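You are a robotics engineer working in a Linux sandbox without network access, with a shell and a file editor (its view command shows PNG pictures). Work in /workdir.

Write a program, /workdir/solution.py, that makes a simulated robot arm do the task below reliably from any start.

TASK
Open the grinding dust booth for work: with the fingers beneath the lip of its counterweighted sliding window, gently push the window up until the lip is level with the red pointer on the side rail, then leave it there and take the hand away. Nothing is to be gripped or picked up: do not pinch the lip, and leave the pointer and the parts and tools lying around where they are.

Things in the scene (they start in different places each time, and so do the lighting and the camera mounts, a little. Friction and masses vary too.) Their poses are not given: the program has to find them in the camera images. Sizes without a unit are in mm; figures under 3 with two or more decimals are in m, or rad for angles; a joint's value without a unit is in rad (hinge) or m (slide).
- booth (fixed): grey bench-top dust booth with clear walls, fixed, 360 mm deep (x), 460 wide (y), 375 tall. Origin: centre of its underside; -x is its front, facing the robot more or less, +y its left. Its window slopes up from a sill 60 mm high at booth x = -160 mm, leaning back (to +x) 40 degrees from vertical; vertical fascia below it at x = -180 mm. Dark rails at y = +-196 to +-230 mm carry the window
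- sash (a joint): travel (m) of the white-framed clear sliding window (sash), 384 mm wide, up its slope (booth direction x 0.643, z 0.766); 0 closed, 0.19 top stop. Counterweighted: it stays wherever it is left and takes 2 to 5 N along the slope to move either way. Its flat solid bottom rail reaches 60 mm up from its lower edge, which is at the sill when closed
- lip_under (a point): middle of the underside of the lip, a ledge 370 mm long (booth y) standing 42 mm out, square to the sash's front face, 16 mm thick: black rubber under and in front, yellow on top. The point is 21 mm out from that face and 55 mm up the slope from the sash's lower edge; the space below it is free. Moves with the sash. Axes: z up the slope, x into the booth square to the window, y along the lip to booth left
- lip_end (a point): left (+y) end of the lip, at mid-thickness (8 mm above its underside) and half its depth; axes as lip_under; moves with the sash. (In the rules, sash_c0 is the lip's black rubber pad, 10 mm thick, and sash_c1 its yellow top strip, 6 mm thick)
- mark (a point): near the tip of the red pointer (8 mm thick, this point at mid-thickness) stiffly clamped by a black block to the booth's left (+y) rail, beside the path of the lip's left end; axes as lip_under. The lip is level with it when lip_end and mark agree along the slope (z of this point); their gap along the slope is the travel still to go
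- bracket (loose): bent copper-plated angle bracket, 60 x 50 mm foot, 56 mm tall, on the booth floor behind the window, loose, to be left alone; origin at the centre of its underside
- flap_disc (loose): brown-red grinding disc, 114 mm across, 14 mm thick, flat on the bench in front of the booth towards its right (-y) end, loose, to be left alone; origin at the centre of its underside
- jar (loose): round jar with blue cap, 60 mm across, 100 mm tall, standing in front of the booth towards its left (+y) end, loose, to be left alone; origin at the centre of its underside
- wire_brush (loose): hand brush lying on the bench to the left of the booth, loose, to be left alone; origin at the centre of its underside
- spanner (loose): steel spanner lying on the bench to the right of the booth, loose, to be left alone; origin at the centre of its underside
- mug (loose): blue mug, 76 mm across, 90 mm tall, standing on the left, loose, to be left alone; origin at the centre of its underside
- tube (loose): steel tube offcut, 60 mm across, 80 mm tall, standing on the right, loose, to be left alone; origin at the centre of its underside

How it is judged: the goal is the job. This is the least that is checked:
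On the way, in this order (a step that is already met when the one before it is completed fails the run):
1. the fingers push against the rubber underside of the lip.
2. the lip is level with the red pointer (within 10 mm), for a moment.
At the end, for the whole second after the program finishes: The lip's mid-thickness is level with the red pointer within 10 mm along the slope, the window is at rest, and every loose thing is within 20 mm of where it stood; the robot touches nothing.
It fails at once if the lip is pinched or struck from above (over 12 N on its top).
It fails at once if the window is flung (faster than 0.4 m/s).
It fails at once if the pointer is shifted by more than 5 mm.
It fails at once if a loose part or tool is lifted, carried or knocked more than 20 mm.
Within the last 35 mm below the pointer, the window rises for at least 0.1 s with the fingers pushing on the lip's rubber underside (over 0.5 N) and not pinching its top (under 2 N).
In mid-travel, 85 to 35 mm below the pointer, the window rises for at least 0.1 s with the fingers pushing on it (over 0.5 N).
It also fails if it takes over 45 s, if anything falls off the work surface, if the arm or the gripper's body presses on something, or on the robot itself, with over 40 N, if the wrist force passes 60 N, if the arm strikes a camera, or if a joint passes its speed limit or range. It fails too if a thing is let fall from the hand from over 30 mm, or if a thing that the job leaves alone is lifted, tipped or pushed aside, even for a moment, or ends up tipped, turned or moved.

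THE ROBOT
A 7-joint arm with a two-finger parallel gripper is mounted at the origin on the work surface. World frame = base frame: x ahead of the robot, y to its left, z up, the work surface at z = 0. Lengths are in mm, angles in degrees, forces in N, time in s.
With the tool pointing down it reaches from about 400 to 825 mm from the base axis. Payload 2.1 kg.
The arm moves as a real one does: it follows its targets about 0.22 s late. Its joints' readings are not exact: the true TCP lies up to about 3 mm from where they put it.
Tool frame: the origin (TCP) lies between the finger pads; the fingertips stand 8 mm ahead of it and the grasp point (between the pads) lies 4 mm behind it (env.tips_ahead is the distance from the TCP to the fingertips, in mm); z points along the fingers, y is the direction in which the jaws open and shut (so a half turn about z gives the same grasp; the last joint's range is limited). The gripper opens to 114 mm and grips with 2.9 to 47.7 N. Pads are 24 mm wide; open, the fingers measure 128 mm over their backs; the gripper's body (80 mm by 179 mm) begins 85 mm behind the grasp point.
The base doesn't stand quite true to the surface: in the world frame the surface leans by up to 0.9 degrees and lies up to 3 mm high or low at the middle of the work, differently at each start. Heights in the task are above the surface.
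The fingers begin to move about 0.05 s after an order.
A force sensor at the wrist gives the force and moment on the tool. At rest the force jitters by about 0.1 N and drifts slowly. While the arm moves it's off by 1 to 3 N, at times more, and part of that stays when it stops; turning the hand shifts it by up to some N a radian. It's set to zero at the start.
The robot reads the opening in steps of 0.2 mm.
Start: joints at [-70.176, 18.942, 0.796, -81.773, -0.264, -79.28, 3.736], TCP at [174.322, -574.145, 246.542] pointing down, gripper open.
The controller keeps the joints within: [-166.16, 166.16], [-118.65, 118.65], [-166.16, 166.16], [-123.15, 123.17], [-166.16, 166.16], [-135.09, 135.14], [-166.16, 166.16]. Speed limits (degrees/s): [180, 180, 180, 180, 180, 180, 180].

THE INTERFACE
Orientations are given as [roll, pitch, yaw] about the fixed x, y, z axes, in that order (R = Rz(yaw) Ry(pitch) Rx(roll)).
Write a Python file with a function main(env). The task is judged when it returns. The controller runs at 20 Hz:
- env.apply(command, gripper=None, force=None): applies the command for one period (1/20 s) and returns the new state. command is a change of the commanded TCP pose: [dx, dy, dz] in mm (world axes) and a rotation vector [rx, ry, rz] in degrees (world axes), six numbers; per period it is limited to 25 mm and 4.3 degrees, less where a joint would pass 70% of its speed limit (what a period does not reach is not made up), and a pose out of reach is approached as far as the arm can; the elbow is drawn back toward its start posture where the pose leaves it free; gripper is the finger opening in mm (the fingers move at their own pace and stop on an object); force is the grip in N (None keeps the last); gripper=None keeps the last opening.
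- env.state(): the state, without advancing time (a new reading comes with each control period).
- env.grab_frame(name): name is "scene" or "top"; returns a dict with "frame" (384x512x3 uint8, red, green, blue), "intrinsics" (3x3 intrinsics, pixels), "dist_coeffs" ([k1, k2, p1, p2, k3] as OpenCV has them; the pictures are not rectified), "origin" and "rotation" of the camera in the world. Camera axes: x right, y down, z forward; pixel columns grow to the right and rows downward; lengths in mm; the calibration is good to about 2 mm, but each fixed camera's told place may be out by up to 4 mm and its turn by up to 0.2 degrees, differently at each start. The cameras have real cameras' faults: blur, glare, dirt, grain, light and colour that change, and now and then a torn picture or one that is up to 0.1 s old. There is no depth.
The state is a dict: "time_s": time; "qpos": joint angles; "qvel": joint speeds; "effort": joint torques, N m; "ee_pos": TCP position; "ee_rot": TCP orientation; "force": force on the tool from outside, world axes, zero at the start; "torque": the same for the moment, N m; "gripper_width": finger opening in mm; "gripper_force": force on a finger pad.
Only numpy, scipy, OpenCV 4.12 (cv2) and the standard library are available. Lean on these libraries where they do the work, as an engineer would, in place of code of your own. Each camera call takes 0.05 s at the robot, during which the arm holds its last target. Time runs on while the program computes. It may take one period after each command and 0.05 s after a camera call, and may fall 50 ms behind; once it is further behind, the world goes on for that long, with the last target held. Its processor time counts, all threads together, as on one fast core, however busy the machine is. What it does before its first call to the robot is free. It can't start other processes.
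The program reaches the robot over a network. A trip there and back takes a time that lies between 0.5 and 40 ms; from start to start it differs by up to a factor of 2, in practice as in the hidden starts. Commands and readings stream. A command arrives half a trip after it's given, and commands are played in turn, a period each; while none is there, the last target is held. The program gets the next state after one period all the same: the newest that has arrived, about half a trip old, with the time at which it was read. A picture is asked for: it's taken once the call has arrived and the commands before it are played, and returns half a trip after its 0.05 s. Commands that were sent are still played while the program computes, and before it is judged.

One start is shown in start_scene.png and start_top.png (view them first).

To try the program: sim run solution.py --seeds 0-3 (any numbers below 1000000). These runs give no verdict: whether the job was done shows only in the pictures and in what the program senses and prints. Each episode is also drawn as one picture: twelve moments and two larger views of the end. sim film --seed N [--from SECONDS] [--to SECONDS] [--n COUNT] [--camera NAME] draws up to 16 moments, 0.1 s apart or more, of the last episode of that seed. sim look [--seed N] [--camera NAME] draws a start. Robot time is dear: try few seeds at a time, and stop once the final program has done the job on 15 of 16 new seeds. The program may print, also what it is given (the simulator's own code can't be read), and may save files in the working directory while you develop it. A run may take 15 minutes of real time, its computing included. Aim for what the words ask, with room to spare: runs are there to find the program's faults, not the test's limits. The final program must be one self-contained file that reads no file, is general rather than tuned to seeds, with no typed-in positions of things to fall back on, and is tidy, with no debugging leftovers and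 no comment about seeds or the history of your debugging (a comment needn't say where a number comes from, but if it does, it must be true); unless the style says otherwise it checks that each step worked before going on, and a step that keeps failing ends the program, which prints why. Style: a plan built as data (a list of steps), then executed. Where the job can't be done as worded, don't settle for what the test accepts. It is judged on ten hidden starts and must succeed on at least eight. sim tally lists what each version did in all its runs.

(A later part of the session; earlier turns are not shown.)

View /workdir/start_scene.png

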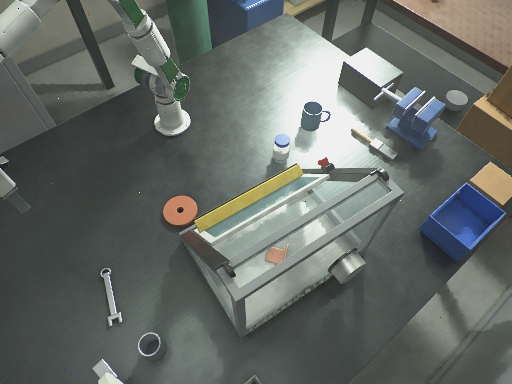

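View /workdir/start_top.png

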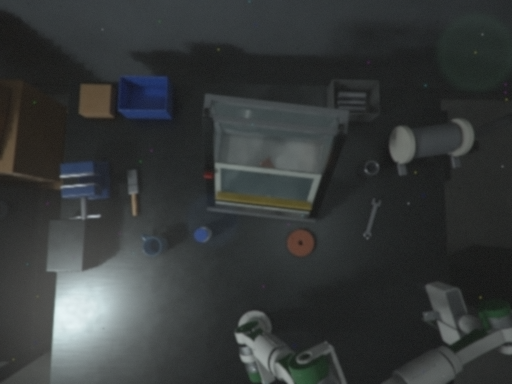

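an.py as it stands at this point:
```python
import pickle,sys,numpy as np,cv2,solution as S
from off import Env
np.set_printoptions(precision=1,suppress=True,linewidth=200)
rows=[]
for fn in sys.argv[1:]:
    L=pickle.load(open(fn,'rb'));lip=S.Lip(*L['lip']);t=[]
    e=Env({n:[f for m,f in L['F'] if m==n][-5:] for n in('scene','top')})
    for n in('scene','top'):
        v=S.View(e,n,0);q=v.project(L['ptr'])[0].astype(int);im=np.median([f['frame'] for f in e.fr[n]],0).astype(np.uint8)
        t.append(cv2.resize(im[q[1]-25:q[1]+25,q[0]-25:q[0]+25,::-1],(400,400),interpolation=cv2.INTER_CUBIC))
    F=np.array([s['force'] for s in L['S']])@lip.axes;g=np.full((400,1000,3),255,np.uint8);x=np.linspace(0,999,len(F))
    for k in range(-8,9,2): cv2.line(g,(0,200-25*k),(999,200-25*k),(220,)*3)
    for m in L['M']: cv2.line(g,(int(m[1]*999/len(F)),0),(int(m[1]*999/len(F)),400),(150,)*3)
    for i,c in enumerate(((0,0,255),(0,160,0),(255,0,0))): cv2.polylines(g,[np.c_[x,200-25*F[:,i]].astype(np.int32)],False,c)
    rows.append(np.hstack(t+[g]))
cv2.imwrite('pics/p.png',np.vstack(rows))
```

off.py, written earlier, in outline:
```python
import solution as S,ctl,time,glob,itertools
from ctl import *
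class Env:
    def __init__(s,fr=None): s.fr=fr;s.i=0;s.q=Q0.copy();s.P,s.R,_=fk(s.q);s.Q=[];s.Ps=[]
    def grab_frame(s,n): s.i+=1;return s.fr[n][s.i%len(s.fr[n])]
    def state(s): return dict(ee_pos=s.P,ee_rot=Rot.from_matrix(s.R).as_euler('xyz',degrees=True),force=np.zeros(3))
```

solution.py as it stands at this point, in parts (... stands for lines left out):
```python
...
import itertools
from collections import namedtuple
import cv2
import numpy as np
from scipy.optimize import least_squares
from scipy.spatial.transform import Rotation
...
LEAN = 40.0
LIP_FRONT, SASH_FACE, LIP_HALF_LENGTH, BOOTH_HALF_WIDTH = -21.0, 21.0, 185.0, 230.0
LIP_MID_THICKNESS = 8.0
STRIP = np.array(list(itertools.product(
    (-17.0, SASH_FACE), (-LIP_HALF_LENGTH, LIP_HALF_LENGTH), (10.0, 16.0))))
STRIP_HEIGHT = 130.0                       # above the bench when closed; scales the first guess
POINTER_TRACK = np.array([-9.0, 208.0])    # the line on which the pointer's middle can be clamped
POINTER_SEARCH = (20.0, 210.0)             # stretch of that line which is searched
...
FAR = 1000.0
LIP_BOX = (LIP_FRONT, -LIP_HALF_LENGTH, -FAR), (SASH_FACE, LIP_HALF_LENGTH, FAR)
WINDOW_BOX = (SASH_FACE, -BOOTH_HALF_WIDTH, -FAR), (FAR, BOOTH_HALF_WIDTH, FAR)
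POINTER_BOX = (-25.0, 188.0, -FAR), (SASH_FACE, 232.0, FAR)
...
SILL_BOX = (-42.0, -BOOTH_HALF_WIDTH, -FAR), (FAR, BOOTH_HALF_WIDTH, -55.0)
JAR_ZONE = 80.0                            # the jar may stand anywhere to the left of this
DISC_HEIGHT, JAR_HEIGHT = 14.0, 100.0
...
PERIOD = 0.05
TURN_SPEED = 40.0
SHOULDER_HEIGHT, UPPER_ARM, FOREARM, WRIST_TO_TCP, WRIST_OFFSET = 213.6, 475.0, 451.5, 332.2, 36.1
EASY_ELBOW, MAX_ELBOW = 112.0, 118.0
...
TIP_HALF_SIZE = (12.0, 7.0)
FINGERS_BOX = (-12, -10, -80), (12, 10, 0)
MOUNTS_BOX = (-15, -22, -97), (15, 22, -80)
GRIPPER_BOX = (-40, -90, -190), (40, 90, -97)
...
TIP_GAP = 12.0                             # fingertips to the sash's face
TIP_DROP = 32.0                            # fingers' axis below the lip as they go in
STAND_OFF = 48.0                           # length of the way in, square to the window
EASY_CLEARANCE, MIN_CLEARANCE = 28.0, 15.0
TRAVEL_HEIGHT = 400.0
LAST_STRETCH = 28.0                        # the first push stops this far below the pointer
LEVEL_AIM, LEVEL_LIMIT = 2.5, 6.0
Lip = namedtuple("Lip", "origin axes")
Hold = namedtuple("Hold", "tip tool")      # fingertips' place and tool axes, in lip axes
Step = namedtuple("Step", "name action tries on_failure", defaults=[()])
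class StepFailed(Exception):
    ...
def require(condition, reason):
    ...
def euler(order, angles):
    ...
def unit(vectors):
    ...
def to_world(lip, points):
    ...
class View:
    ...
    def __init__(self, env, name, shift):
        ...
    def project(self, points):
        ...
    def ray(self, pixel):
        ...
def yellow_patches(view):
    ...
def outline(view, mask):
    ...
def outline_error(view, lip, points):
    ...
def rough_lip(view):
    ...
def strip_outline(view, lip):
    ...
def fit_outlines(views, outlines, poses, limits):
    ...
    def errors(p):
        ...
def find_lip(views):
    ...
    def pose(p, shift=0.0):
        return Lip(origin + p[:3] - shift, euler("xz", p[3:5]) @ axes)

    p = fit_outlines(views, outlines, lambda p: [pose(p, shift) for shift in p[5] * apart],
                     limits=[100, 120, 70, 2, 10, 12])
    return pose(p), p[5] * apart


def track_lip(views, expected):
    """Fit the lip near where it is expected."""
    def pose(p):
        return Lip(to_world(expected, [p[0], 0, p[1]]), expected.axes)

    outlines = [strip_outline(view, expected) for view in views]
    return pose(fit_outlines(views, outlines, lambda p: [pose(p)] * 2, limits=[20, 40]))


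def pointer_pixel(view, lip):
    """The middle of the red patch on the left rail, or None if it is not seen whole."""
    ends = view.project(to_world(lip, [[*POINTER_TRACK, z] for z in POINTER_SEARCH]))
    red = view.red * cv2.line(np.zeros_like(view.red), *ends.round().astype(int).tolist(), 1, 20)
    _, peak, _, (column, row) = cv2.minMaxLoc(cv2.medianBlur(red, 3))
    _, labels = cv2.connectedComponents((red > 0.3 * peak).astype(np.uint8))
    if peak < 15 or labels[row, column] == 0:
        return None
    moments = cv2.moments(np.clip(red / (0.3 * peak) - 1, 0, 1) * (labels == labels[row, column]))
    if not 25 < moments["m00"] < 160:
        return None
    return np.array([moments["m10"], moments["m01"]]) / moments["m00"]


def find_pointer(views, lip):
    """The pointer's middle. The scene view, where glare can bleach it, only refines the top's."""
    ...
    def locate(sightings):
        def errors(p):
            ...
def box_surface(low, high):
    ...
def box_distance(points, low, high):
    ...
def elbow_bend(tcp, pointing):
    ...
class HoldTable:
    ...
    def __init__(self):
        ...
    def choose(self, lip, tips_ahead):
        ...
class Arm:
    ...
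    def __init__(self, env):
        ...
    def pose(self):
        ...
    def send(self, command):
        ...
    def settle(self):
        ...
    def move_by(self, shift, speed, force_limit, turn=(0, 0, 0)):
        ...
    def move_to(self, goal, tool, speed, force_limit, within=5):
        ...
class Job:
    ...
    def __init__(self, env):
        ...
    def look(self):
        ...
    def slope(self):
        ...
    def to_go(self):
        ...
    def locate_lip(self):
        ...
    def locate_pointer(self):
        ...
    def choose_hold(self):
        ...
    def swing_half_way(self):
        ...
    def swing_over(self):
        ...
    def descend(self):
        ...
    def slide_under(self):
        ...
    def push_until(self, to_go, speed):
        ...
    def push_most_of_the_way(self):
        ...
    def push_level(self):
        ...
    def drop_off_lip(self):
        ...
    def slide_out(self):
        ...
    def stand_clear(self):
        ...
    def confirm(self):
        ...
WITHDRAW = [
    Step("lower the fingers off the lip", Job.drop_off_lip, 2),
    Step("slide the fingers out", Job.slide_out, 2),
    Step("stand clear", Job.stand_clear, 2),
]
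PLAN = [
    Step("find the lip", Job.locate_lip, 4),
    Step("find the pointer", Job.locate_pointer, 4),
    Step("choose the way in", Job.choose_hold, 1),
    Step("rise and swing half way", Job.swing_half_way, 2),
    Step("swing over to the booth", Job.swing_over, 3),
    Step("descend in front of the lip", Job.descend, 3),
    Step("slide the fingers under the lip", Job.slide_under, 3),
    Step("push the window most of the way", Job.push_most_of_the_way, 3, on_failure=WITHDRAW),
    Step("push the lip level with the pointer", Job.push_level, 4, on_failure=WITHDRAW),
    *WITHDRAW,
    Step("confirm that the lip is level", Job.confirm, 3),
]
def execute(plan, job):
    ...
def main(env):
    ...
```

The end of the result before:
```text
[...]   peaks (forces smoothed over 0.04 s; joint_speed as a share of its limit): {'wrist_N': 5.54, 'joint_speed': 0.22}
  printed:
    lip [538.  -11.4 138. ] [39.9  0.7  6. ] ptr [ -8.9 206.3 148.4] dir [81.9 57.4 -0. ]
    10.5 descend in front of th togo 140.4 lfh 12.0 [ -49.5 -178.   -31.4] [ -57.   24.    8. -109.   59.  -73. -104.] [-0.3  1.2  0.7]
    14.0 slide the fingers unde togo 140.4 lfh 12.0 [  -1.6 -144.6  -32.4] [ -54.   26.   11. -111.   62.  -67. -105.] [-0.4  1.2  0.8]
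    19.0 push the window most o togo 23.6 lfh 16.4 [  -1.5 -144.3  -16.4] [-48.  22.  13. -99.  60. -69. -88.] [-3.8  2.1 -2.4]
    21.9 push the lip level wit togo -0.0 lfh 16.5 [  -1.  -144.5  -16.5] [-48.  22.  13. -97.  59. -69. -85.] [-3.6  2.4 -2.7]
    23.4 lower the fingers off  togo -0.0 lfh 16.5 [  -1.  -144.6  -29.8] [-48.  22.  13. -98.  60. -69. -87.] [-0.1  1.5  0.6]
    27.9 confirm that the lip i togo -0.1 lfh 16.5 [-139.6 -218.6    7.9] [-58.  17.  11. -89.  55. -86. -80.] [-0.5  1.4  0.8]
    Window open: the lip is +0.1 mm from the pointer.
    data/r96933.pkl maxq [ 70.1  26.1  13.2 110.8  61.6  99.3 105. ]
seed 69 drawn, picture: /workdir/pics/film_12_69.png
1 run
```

```bash
cd /workdir; python3 an.py data/r96013.pkl data/r95353.pkl data/r95198.pkl data/r96933.pkl data/r98395.pkl; sim film --seed 12 --from 13 --to 22 --n 4 --camera top; sim tally
```

View /workdir/pics/p.png

```text
picture: /workdir/pics/part_0_12.png
version 1, cap.py: 4 runs, on seeds 0-3; peak wrist force 0 N, highest fall 0 mm, largest shift of a thing to be left alone 0 mm
version 2, probe.py: 1 runs, on seeds 0; peak wrist force 2 N, highest fall 0 mm, largest shift of a thing to be left alone 0 mm
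version 3, dbg.py: 1 runs, on seeds 3; peak wrist force 4 N, highest fall 0 mm, largest shift of a thing to be left alone 0 mm
version 4, dbg.py: 2 runs, on seeds 12,19; peak wrist force 5 N, highest fall 0 mm, largest shift of a thing to be left alone 0 mm
version 5, dbg.py: 4 runs, on seeds 11-12,30,69; peak wrist force 6 N, highest fall 0 mm, largest shift of a thing to be left alone 0 mm
The program as it stands hasn't run.
```

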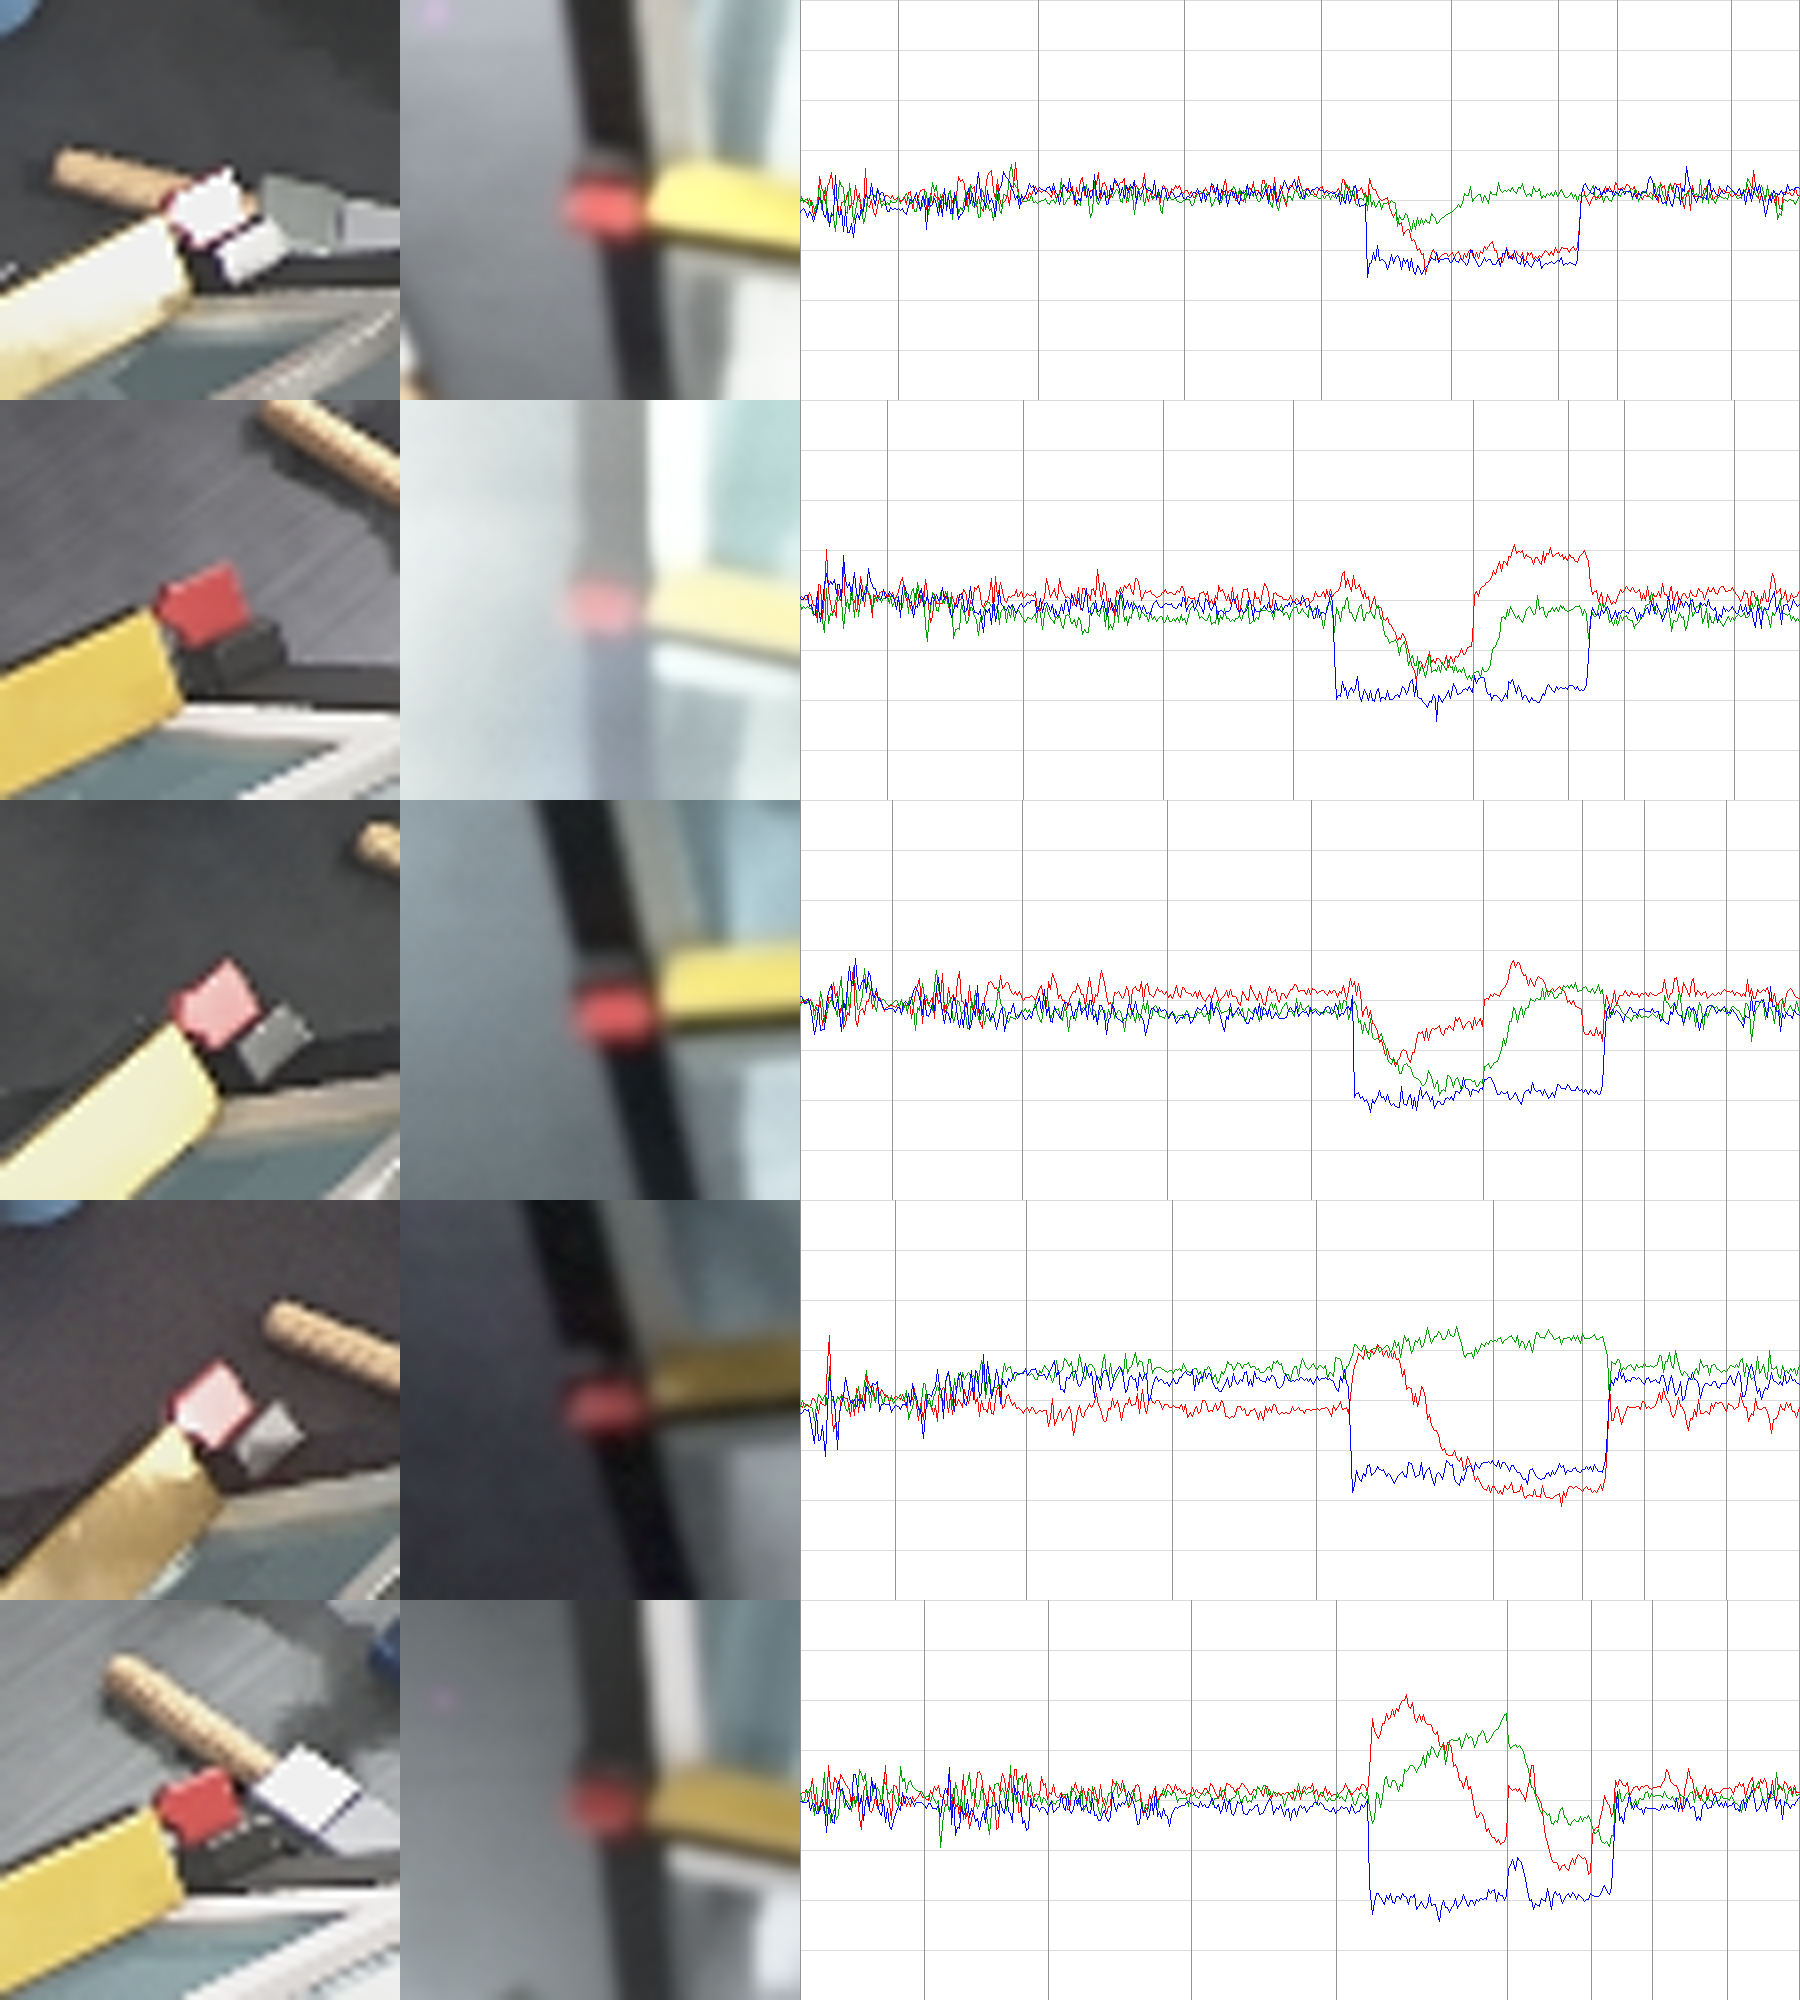

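```bash
cd /workdir; python3 - <<'E'
s=open('solution.py').read()
a=s.index("def track_lip");b=s.index("def pointer_pixel")
s=s[:a]+'''def track_lip(views, expected):
    """Fit the lip near where it is expected.

    If glare spoils the scene view, the top view alone gives the travel along the slope.
    """
    def fit(used, directions):
        def pose(p):
            return Lip(to_world(expected, p @ directions), expected.axes)

        outlines = [strip_outline(view, expected) for view in used]
        return pose(fit_outlines(used, outlines, lambda p: [pose(p)] * len(used),
                                 limits=[40] * len(directions)))

    try:
        return fit(views, [[1, 0, 0], [0, 0, 1]])
    except StepFailed:
        return fit(views[1:], [[0, 0, 1]])


'''+s[b:]
open('solution.py','w').write(s)
E
cat > t.py <<'E'
import pickle,glob,numpy as np,solution as S
from off import Env
for fn in glob.glob('data/r*.pkl'):
    L=pickle.load(open(fn,'rb'));F={n:[f for m,f in L['F'] if m==n] for n in('scene','top')}
    _,sh=S.find_lip([S.View(Env({n:F[n][:5]}),n,0) for n in F])
    vs=[S.View(Env({n:F[n][-5:]}),n,d) for n,d in zip(F,sh)];z=(L['lip'][0]-_.origin)@_.axes[:,2];o=[]
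    for blind in (0,1):
        if blind: vs[0].yellow*=0
        for d in(-18,0,18):
            l=S.track_lip(vs,S.Lip(S.to_world(_,[0,0,z+d]),_.axes));o.append((L['ptr']-l.origin)@l.axes[:,2]-8)
    l=S.Lip(*L['lip']);print(fn,np.array(o),'fresh pointer %.1f'%((S.find_pointer(vs,S.Lip(S.to_world(l,[0,0,-100]),l.axes))-l.origin)@l.axes[:,2]-8))
E
python3 t.py; cat solution.py
```

View /workdir/pics/part_0_12.png

```text
data/r95198.pkl [-0.1 -0.1 -0.1  1.1  1.1  1.1] fresh pointer 0.3
data/r95353.pkl [-0.6 -0.6 -0.6  0.3  0.3  0.3] fresh pointer 0.3
data/r96696.pkl [-0.3 -0.3 -0.3  1.6  1.6  1.6] fresh pointer 0.8
data/r96013.pkl [-0.3 -0.3 -0.3  1.   1.   1. ] fresh pointer 1.4
data/r96933.pkl [-0.1 -0.1 -0.1  0.6  0.6  0.6] fresh pointer 2.0
data/r98395.pkl [0.7 0.7 0.7 1.1 1.1 1.1] fresh pointer 0.6
"""Push the dust booth's window up until its lip is level with the red pointer.

Both cameras locate the lip (by its yellow strip) and the pointer. The elbow cannot fold far
enough to meet the window head-on, so the shut fingers slide under the lip diagonally from one
side. They push most of the way, and the cameras measure what is left before each further push.

Units: mm, degrees, N, s. "Lip axes" have their origin in the middle of the lip's underside,
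x into the booth, y to the left along the lip and z up the slope.
"""
import itertools
from collections import namedtuple

import cv2
import numpy as np
from scipy.optimize import least_squares
from scipy.spatial.transform import Rotation

# The booth's shape, in lip axes.
LEAN = 40.0
LIP_FRONT, SASH_FACE, LIP_HALF_LENGTH, BOOTH_HALF_WIDTH = -21.0, 21.0, 185.0, 230.0
LIP_MID_THICKNESS = 8.0
STRIP = np.array(list(itertools.product(
    (-17.0, SASH_FACE), (-LIP_HALF_LENGTH, LIP_HALF_LENGTH), (10.0, 16.0))))
STRIP_HEIGHT = 130.0                       # above the bench when closed; scales the first guess
POINTER_TRACK = np.array([-9.0, 208.0])    # the line on which the pointer's middle can be clamped
POINTER_SEARCH = (20.0, 210.0)             # stretch of that line which is searched

# What the hand must miss: boxes in lip axes, drawn out along the slope to cover the whole push.
FAR = 1000.0
LIP_BOX = (LIP_FRONT, -LIP_HALF_LENGTH, -FAR), (SASH_FACE, LIP_HALF_LENGTH, FAR)
WINDOW_BOX = (SASH_FACE, -BOOTH_HALF_WIDTH, -FAR), (FAR, BOOTH_HALF_WIDTH, FAR)
POINTER_BOX = (-25.0, 188.0, -FAR), (SASH_FACE, 232.0, FAR)
# The same in upright axes about the closed lip.
SILL_BOX = (-42.0, -BOOTH_HALF_WIDTH, -FAR), (FAR, BOOTH_HALF_WIDTH, -55.0)
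JAR_ZONE = 80.0                            # the jar may stand anywhere to the left of this
DISC_HEIGHT, JAR_HEIGHT = 14.0, 100.0

# The arm.
PERIOD = 0.05
TURN_SPEED = 40.0
SHOULDER_HEIGHT, UPPER_ARM, FOREARM, WRIST_TO_TCP, WRIST_OFFSET = 213.6, 475.0, 451.5, 332.2, 36.1
EASY_ELBOW, MAX_ELBOW = 112.0, 118.0

# The shut hand, in tool axes about the fingertips.
TIP_HALF_SIZE = (12.0, 7.0)
FINGERS_BOX = (-12, -10, -80), (12, 10, 0)
MOUNTS_BOX = (-15, -22, -97), (15, 22, -80)
GRIPPER_BOX = (-40, -90, -190), (40, 90, -97)

# How the job is done.
TIP_GAP = 12.0                             # fingertips to the sash's face
TIP_DROP = 32.0                            # fingers' axis below the lip as they go in
STAND_OFF = 48.0                           # length of the way in, square to the window
EASY_CLEARANCE, MIN_CLEARANCE = 28.0, 15.0
TRAVEL_HEIGHT = 400.0
LAST_STRETCH = 28.0                        # the first push stops this far below the pointer
LEVEL_AIM, LEVEL_LIMIT = 2.5, 6.0

Lip = namedtuple("Lip", "origin axes")
Hold = namedtuple("Hold", "tip tool")      # fingertips' place and tool axes, in lip axes
Step = namedtuple("Step", "name action tries on_failure", defaults=[()])


class StepFailed(Exception):
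    """A step did not have its intended result."""


def require(condition, reason):
    if not condition:
        raise StepFailed(reason)


def euler(order, angles):
    return Rotation.from_euler(order, angles, degrees=True).as_matrix()


def unit(vectors):
    return vectors / np.linalg.norm(vectors, axis=-1, keepdims=True)


def to_world(lip, points):
    return lip.origin + np.asarray(points) @ lip.axes.T


# ---------------------------------------------------------------- seeing

class View:
    """One camera's geometry and colour maps; a median of frames removes grain and tears."""

    def __init__(self, env, name, shift):
        shots = [env.grab_frame(name) for _ in range(5)]
        self.name = name
        self.intrinsics = np.asarray(shots[0]["intrinsics"], float)
        self.distortion = np.asarray(shots[0]["dist_coeffs"], float)
        self.origin = shots[0]["origin"] + shift
        self.axes = euler("xyz", shots[0]["rotation"])
        picture = np.median([shot["frame"] for shot in shots], axis=0).astype(np.float32)
        r, g, b = cv2.split(cv2.GaussianBlur(picture, (0, 0), 0.6))
        self.yellow = (np.minimum(r, g) - b) * (g - b > r - g)
        self.red = r - g - np.abs(g - b)

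    def project(self, points):
        local = (np.atleast_2d(points) - self.origin) @ self.axes
        zero = np.zeros(3)
        return cv2.projectPoints(local, zero, zero, self.intrinsics, self.distortion)[0][:, 0]

    def ray(self, pixel):
        ideal = cv2.undistortPoints(np.float64([[pixel]]), self.intrinsics, self.distortion)
        return unit(self.axes @ np.append(ideal, 1.0))


def yellow_patches(view):
    """Masks of the picture's sizeable yellow patches."""
    peak = cv2.dilate(view.yellow, np.ones((9, 9)))
    mask = (view.yellow > 18) & (view.yellow > peak / 2)
    count, labels, stats, _ = cv2.connectedComponentsWithStats(mask.astype(np.uint8))
    return [(labels == i).astype(np.uint8) for i in range(1, count)
            if stats[i, cv2.CC_STAT_AREA] >= 60]


def outline(view, mask):
    """Sub-pixel points around a yellow patch, where its colour falls to half."""
    peak = cv2.dilate(view.yellow * mask, np.ones((9, 9)))
    share = cv2.dilate(mask, np.ones((5, 5))) * view.yellow / np.maximum(peak, 1)
    fine = (cv2.resize(share, None, fx=4, fy=4) > 0.5).astype(np.uint8)
    contours, _ = cv2.findContours(fine, cv2.RETR_EXTERNAL, cv2.CHAIN_APPROX_NONE)
    return (max(contours, key=len)[::3, 0] + 0.5) / 4 - 0.5


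def outline_error(view, lip, points):
    """How far, in pixels, the points lie outside the strip's silhouette."""
    corners = view.project(to_world(lip, STRIP))
    hull = corners[cv2.convexHull(corners.astype(np.float32), returnPoints=False)[:, 0]]
    normals = unit((np.roll(hull, -1, axis=0) - hull)[:, ::-1] * [1, -1])
    return (points @ normals.T - (normals * hull).sum(axis=1)).max(axis=1)


def rough_lip(view):
    """A first guess at the lip from one view: the yellowest narrow patch of about its length."""
    guesses = []
    for mask in yellow_patches(view):
        centre, size, angle = cv2.minAreaRect(cv2.findNonZero(mask))
        half = euler("z", angle)[:2, np.argmax(size)] * max(size) / 2
        rays = np.array([view.ray(centre + half), view.ray(centre - half)])
        ends = view.origin + rays * (STRIP_HEIGHT - view.origin[2]) / rays[:, 2:]
        span = np.diff(ends[np.argsort(ends[:, 1])], axis=0)[0]
        if 0.5 < np.linalg.norm(span) / (2 * LIP_HALF_LENGTH) < 1.2 and max(size) > 4 * min(size):
            axes = euler("yz", [LEAN, np.degrees(np.arctan2(-span[0], span[1]))])
            guesses.append((view.yellow[mask > 0].mean(),
                            Lip(ends.mean(axis=0) - axes @ STRIP.mean(axis=0), axes)))
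    require(guesses, f"no yellow lip in the {view.name} picture")
    return max(guesses, key=lambda guess: guess[0])[1]


def strip_outline(view, lip):
    """The outlines of the yellow patches on the lip; glare or the hand may split it."""
    pieces = [outline(view, mask) for mask in yellow_patches(view)
              if np.median(outline_error(view, lip, cv2.findNonZero(mask)[:, 0])) < 3]
    require(pieces, f"the lip is not where it should be in the {view.name} picture")
    return np.vstack(pieces)


def fit_outlines(views, outlines, poses, limits):
    """Fit the parameters of poses(p), which gives the lip as each camera sees it."""
    def errors(p):
        return [outline_error(view, lip, points) - bloom
                for view, lip, points, bloom in zip(views, poses(p[2:]), outlines, p[:2])]

    limits = np.r_[1, 1, limits]
    p = np.full(len(limits), 0.5)
    for loss in ("soft_l1", "cauchy"):
        p = least_squares(lambda p: np.concatenate(errors(p)), p, loss=loss, f_scale=0.5,
                          bounds=(-limits, limits), ftol=1e-5).x
    for view, misfit in zip(views, errors(p)):
        require(np.mean(np.abs(misfit) < 1) > 0.65,
                f"the yellow in the {view.name} picture does not match the lip's shape")
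    return p[2:]


def find_lip(views):
    """Fit the lip's pose to both views.

    Also returns a small shift for each camera, which makes the two agree about the lip.
    """
    guesses = [rough_lip(view) for view in views]
    outlines = [strip_outline(view, guess) for view, guess in zip(views, guesses)]
    origin, axes = guesses[-1]
    apart = np.outer([1, -1], unit(np.cross(*[origin - view.origin for view in views])))

    def pose(p, shift=0.0):
        return Lip(origin + p[:3] - shift, euler("xz", p[3:5]) @ axes)

    p = fit_outlines(views, outlines, lambda p: [pose(p, shift) for shift in p[5] * apart],
                     limits=[100, 120, 70, 2, 10, 12])
    return pose(p), p[5] * apart


def track_lip(views, expected):
    """Fit the lip near where it is expected.

    If glare spoils the scene view, the top view alone gives the travel along the slope.
    """
    def fit(used, directions):
        def pose(p):
            return Lip(to_world(expected, p @ directions), expected.axes)

        outlines = [strip_outline(view, expected) for view in used]
        return pose(fit_outlines(used, outlines, lambda p: [pose(p)] * len(used),
                                 limits=[40] * len(directions)))

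    try:
        return fit(views, [[1, 0, 0], [0, 0, 1]])
    except StepFailed:
        return fit(views[1:], [[0, 0, 1]])


def pointer_pixel(view, lip):
    """The middle of the red patch on the left rail, or None if it is not seen whole."""
    ends = view.project(to_world(lip, [[*POINTER_TRACK, z] for z in POINTER_SEARCH]))
    red = view.red * cv2.line(np.zeros_like(view.red), *ends.round().astype(int).tolist(), 1, 20)
    _, peak, _, (column, row) = cv2.minMaxLoc(cv2.medianBlur(red, 3))
    _, labels = cv2.connectedComponents((red > 0.3 * peak).astype(np.uint8))
    if peak < 15 or labels[row, column] == 0:
        return None
    moments = cv2.moments(np.clip(red / (0.3 * peak) - 1, 0, 1) * (labels == labels[row, column]))
    if not 25 < moments["m00"] < 160:
        return None
    return np.array([moments["m10"], moments["m01"]]) / moments["m00"]


def find_pointer(views, lip):
    """The pointer's middle. The scene view, where glare can bleach it, only refines the top's."""
    scene, top = views

    def locate(sightings):
        def errors(p):
            seen = [(view.project(to_world(lip, p))[0] - pixel) / 0.4 for view, pixel in sightings]
            return np.concatenate(seen + [(p[:2] - POINTER_TRACK) / 2])
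        return least_squares(errors, [*POINTER_TRACK, np.mean(POINTER_SEARCH)])

    top_pixel, scene_pixel = pointer_pixel(top, lip), pointer_pixel(scene, lip)
    require(top_pixel is not None, "no red pointer in the top picture")
    fit = locate([(top, top_pixel)])
    require(fit.cost < 8, "the red patch is not on the rail")
    if scene_pixel is not None:
        both = locate([(top, top_pixel), (scene, scene_pixel)])
        if both.cost < 5:
            fit = both
    return to_world(lip, fit.x)


# ---------------------------------------------------------------- choosing the way in

def box_surface(low, high):
    """Points about 10 mm apart over a box."""
    ticks = [np.linspace(a, b, int((b - a) / 10) + 2) for a, b in zip(low, high)]
    grid = np.stack(np.meshgrid(*ticks), axis=-1).reshape(-1, 3)
    return grid[((grid == low) | (grid == high)).any(axis=1)]


def box_distance(points, low, high):
    return np.linalg.norm(points - np.clip(points, low, high), axis=1).min()


def elbow_bend(tcp, pointing):
    """The elbow angles that tool poses need, with the elbow upright."""
    up = np.array([0.0, 0.0, 1.0])
    wrist = on_axis = tcp - WRIST_TO_TCP * pointing - SHOULDER_HEIGHT * up
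    for _ in range(4):
        span = np.linalg.norm(wrist, axis=1, keepdims=True)
        along = wrist / span
        dip = np.arccos(np.clip((span**2 + FOREARM**2 - UPPER_ARM**2) / (2 * span * FOREARM), -1, 1))
        forearm = np.cos(dip) * along - np.sin(dip) * unit(up - along[:, 2:] * along)
        wrist = on_axis + WRIST_OFFSET * unit(np.cross(forearm, pointing))
    cosine = ((wrist**2).sum(axis=1) - UPPER_ARM**2 - FOREARM**2) / (2 * UPPER_ARM * FOREARM)
    return np.degrees(np.arccos(np.clip(cosine, -1, 1)))


class HoldTable:
    """Ways to put the fingers under the lip, with the room each leaves around the hand."""

    def __init__(self):
        body = np.vstack([box_surface(*GRIPPER_BOX), box_surface(*MOUNTS_BOX)])
        hand = np.vstack([body, box_surface(*FINGERS_BOX)])
        upright = euler("y", LEAN)
        head_on = np.array([[0, 0, 1], [0, -1, 0], [1, 0, 0]])
        self.holds, rooms = [], []
        for place, skew, droop, roll in itertools.product(
                (-155, -140, -120, 105, 120, 135), range(10, 70, 5), range(0, 25, 5), range(0, 90, 15)):
            side = np.sign(place)
            tool = euler("zy", [-side * skew, droop]) @ head_on @ euler("z", side * roll)
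            corner = np.abs(tool[0, :2]) @ TIP_HALF_SIZE
            tip = np.array([SASH_FACE - TIP_GAP - corner, place, -TIP_DROP])
            points = tip + hand @ tool.T
            bulk = points[:len(body)]
            level = bulk @ upright.T
            to_booth = min(box_distance(bulk, *LIP_BOX), box_distance(bulk, *WINDOW_BOX),
                           box_distance(level, *SILL_BOX), box_distance(points, *POINTER_BOX))
            swept = np.vstack([level, (points - tool[:, 2] * STAND_OFF / tool[0, 2]) @ upright.T])
            to_jar = swept[swept[:, 1] > JAR_ZONE, 2].min(initial=FAR) - JAR_HEIGHT
            self.holds.append(Hold(tip, tool))
            rooms.append((to_booth, min(to_jar, level[:, 2].min() - DISC_HEIGHT),
                          droop + 0.05 * (skew + roll) + 0.03 * abs(place)))
        self.to_booth, self.over_loose, self.awkwardness = np.transpose(rooms)

    def choose(self, lip, tips_ahead):
        """The flattest hold that leaves room around the hand and in the elbow's range."""
        pointing = np.array([hold.tool[:, 2] for hold in self.holds]) @ lip.axes.T
        tips = to_world(lip, [hold.tip for hold in self.holds])
        bend = elbow_bend(tips - tips_ahead * pointing, pointing)
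        clearance = np.minimum(self.to_booth, lip.origin[2] + self.over_loose)
        cost = (self.awkwardness + 2 * np.maximum(bend - EASY_ELBOW, 0)
                + np.maximum(EASY_CLEARANCE - clearance, 0))
        cost[(bend > MAX_ELBOW) | (clearance < MIN_CLEARANCE)] = np.inf
        require(np.isfinite(cost.min()), "the hand cannot reach under the lip")
        return self.holds[cost.argmin()]


# ---------------------------------------------------------------- moving

class Arm:
    """Smooth, force-guarded moves with the fingers shut."""

    def __init__(self, env):
        self.env = env

    def pose(self):
        state = self.env.state()
        return np.array(state["ee_pos"]), Rotation.from_euler("xyz", state["ee_rot"], degrees=True)

    def send(self, command):
        return self.env.apply(command, gripper=0.0, force=20.0)

    def settle(self):
        for _ in range(10):
            self.send(np.zeros(6))

    def move_by(self, shift, speed, force_limit, turn=(0, 0, 0)):
        """Make a straight move, easing in and out; back off if something resists."""
        duration = max(np.linalg.norm(shift) / speed, np.linalg.norm(turn) / TURN_SPEED)
        pace = np.convolve(np.ones(max(1, round(duration / PERIOD))), np.hanning(12)[1:-1])
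        commands = np.outer(pace / pace.sum(), np.r_[shift, turn])
        tare = np.array(self.env.state()["force"])
        for count, command in enumerate(commands, 1):
            force = np.linalg.norm(self.send(command)["force"] - tare)
            if force > force_limit:
                for _ in range(2):
                    self.send(-commands[:count][-10:].sum(axis=0) / 2)
                self.settle()
                raise StepFailed(f"the hand met a resistance of {force:.0f} N")
        self.settle()

    def move_to(self, goal, tool, speed, force_limit, within=5):
        """Go straight to a pose and check that it is reached."""
        start, attitude = self.pose()
        turn = (tool * attitude.inv()).as_rotvec(degrees=True)
        self.move_by(goal - start, speed, force_limit, turn)
        position, attitude = self.pose()
        miss, twist = np.linalg.norm(goal - position), np.degrees((tool * attitude.inv()).magnitude())
        require(miss < within and twist < 2,
                f"the hand stopped {miss:.0f} mm and {twist:.0f} degrees off")


# ---------------------------------------------------------------- the job

class Job:
    """The plan's actions and what they know. Each raises StepFailed if it did not work."""

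    def __init__(self, env):
        self.table = HoldTable()
        self.env = env
        self.arm = Arm(env)
        self.camera_shifts = np.zeros((2, 3))
        self.lip = self.pointer = None
        self.tool = self.under = self.way_out = None    # hand's attitude, place and exit, in the world
        self.lip_from_hand = None                       # along the slope, while pushing

    def look(self):
        return [View(self.env, name, shift) for name, shift in zip(("scene", "top"), self.camera_shifts)]

    @property
    def slope(self):
        return self.lip.axes[:, 2]

    @property
    def to_go(self):
        return (self.pointer - self.lip.origin) @ self.slope - LIP_MID_THICKNESS

    def locate_lip(self):
        self.lip, self.camera_shifts = find_lip(self.look())

    def locate_pointer(self):
        self.pointer = find_pointer(self.look(), self.lip)

    def choose_hold(self):
        hold = self.table.choose(self.lip, self.env.tips_ahead)
        pointing = self.lip.axes @ hold.tool[:, 2]
        self.tool = Rotation.from_matrix(self.lip.axes @ hold.tool)
        self.under = to_world(self.lip, hold.tip) - self.env.tips_ahead * pointing
        self.way_out = -pointing * STAND_OFF / hold.tool[0, 2]
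        self.lip_from_hand = (self.lip.origin - self.under) @ self.slope - TIP_DROP + TIP_HALF_SIZE[0]

    def swing_half_way(self):
        """Rise on an arc about the base: a wrist that cuts the corner makes the elbow swivel out."""
        position, attitude = self.arm.pose()
        bearing = np.arctan2(self.under[1], self.under[0]) - np.arctan2(position[1], position[0])
        turn = Rotation.from_euler("z", bearing / 2)
        waypoint = np.append(turn.apply(position)[:2], TRAVEL_HEIGHT)
        self.arm.move_to(waypoint, turn * attitude, speed=250, force_limit=15, within=15)

    def swing_over(self):
        above = np.append((self.under + self.way_out)[:2], TRAVEL_HEIGHT)
        self.arm.move_to(above, self.tool, speed=250, force_limit=15, within=15)

    def descend(self):
        self.arm.move_to(self.under + self.way_out, self.tool, speed=100, force_limit=10)

    def slide_under(self):
        """Go in slowly; if blocked, come out and line up lower and less deep."""
        try:
            self.arm.move_to(self.under, self.tool, np.linalg.norm(self.way_out) / 2.5, force_limit=5)
        except StepFailed:
            self.under = self.under + self.lip.axes @ [-5, 0, -7]
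            self.descend()
            raise

    def push_until(self, to_go, speed):
        """Push up the slope to leave the given travel, then see where the lip is."""
        rise = self.to_go - to_go
        slack = (self.lip.origin - self.arm.pose()[0]) @ self.slope - self.lip_from_hand
        self.arm.move_by((rise + slack) * self.slope, speed, force_limit=15)
        self.lip = track_lip(self.look(), Lip(self.lip.origin + rise * self.slope, self.lip.axes))
        self.lip_from_hand = (self.lip.origin - self.arm.pose()[0]) @ self.slope

    def push_most_of_the_way(self):
        self.push_until(LAST_STRETCH, speed=40)

    def push_level(self):
        if self.to_go > LEVEL_AIM:
            self.push_until(0.0, speed=20)
        require(self.to_go <= LEVEL_AIM, f"the lip is still {self.to_go:.1f} mm below the pointer")

    def drop_off_lip(self):
        self.arm.move_to(self.arm.pose()[0] - 14 * self.slope, self.tool, speed=25, force_limit=15)

    def slide_out(self):
        self.arm.move_to(self.arm.pose()[0] + 1.2 * self.way_out, self.tool, speed=70, force_limit=10)

    def stand_clear(self):
        away = 60 * unit(self.way_out) + [0, 0, 50]
        self.arm.move_to(self.arm.pose()[0] + away, self.tool, speed=120, force_limit=15, within=15)

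    def confirm(self):
        self.lip = track_lip(self.look(), self.lip)
        require(abs(self.to_go) < LEVEL_LIMIT, f"the lip ended {-self.to_go:+.1f} mm from the pointer")


WITHDRAW = [
    Step("lower the fingers off the lip", Job.drop_off_lip, 2),
    Step("slide the fingers out", Job.slide_out, 2),
    Step("stand clear", Job.stand_clear, 2),
]

PLAN = [
    Step("find the lip", Job.locate_lip, 4),
    Step("find the pointer", Job.locate_pointer, 4),
    Step("choose the way in", Job.choose_hold, 1),
    Step("rise and swing half way", Job.swing_half_way, 2),
    Step("swing over to the booth", Job.swing_over, 3),
    Step("descend in front of the lip", Job.descend, 3),
    Step("slide the fingers under the lip", Job.slide_under, 3),
    Step("push the window most of the way", Job.push_most_of_the_way, 3, on_failure=WITHDRAW),
    Step("push the lip level with the pointer", Job.push_level, 4, on_failure=WITHDRAW),
    *WITHDRAW,
    Step("confirm that the lip is level", Job.confirm, 3),
]


def execute(plan, job):
    """Run the steps in order; give up at one that keeps failing."""
    for step in plan:
        for attempt in range(1, step.tries + 1):
            try:
                step.action(job)
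                break
            except StepFailed as reason:
                print(f"{step.name}, try {attempt} of {step.tries}: {reason}")
        else:
            print(f"Stopped: could not {step.name}.")
            execute(step.on_failure, job)
            return False
    return True


def main(env):
    job = Job(env)
    if execute(PLAN, job):
        print(f"Window open: the lip is {-job.to_go:+.1f} mm from the pointer.")
```

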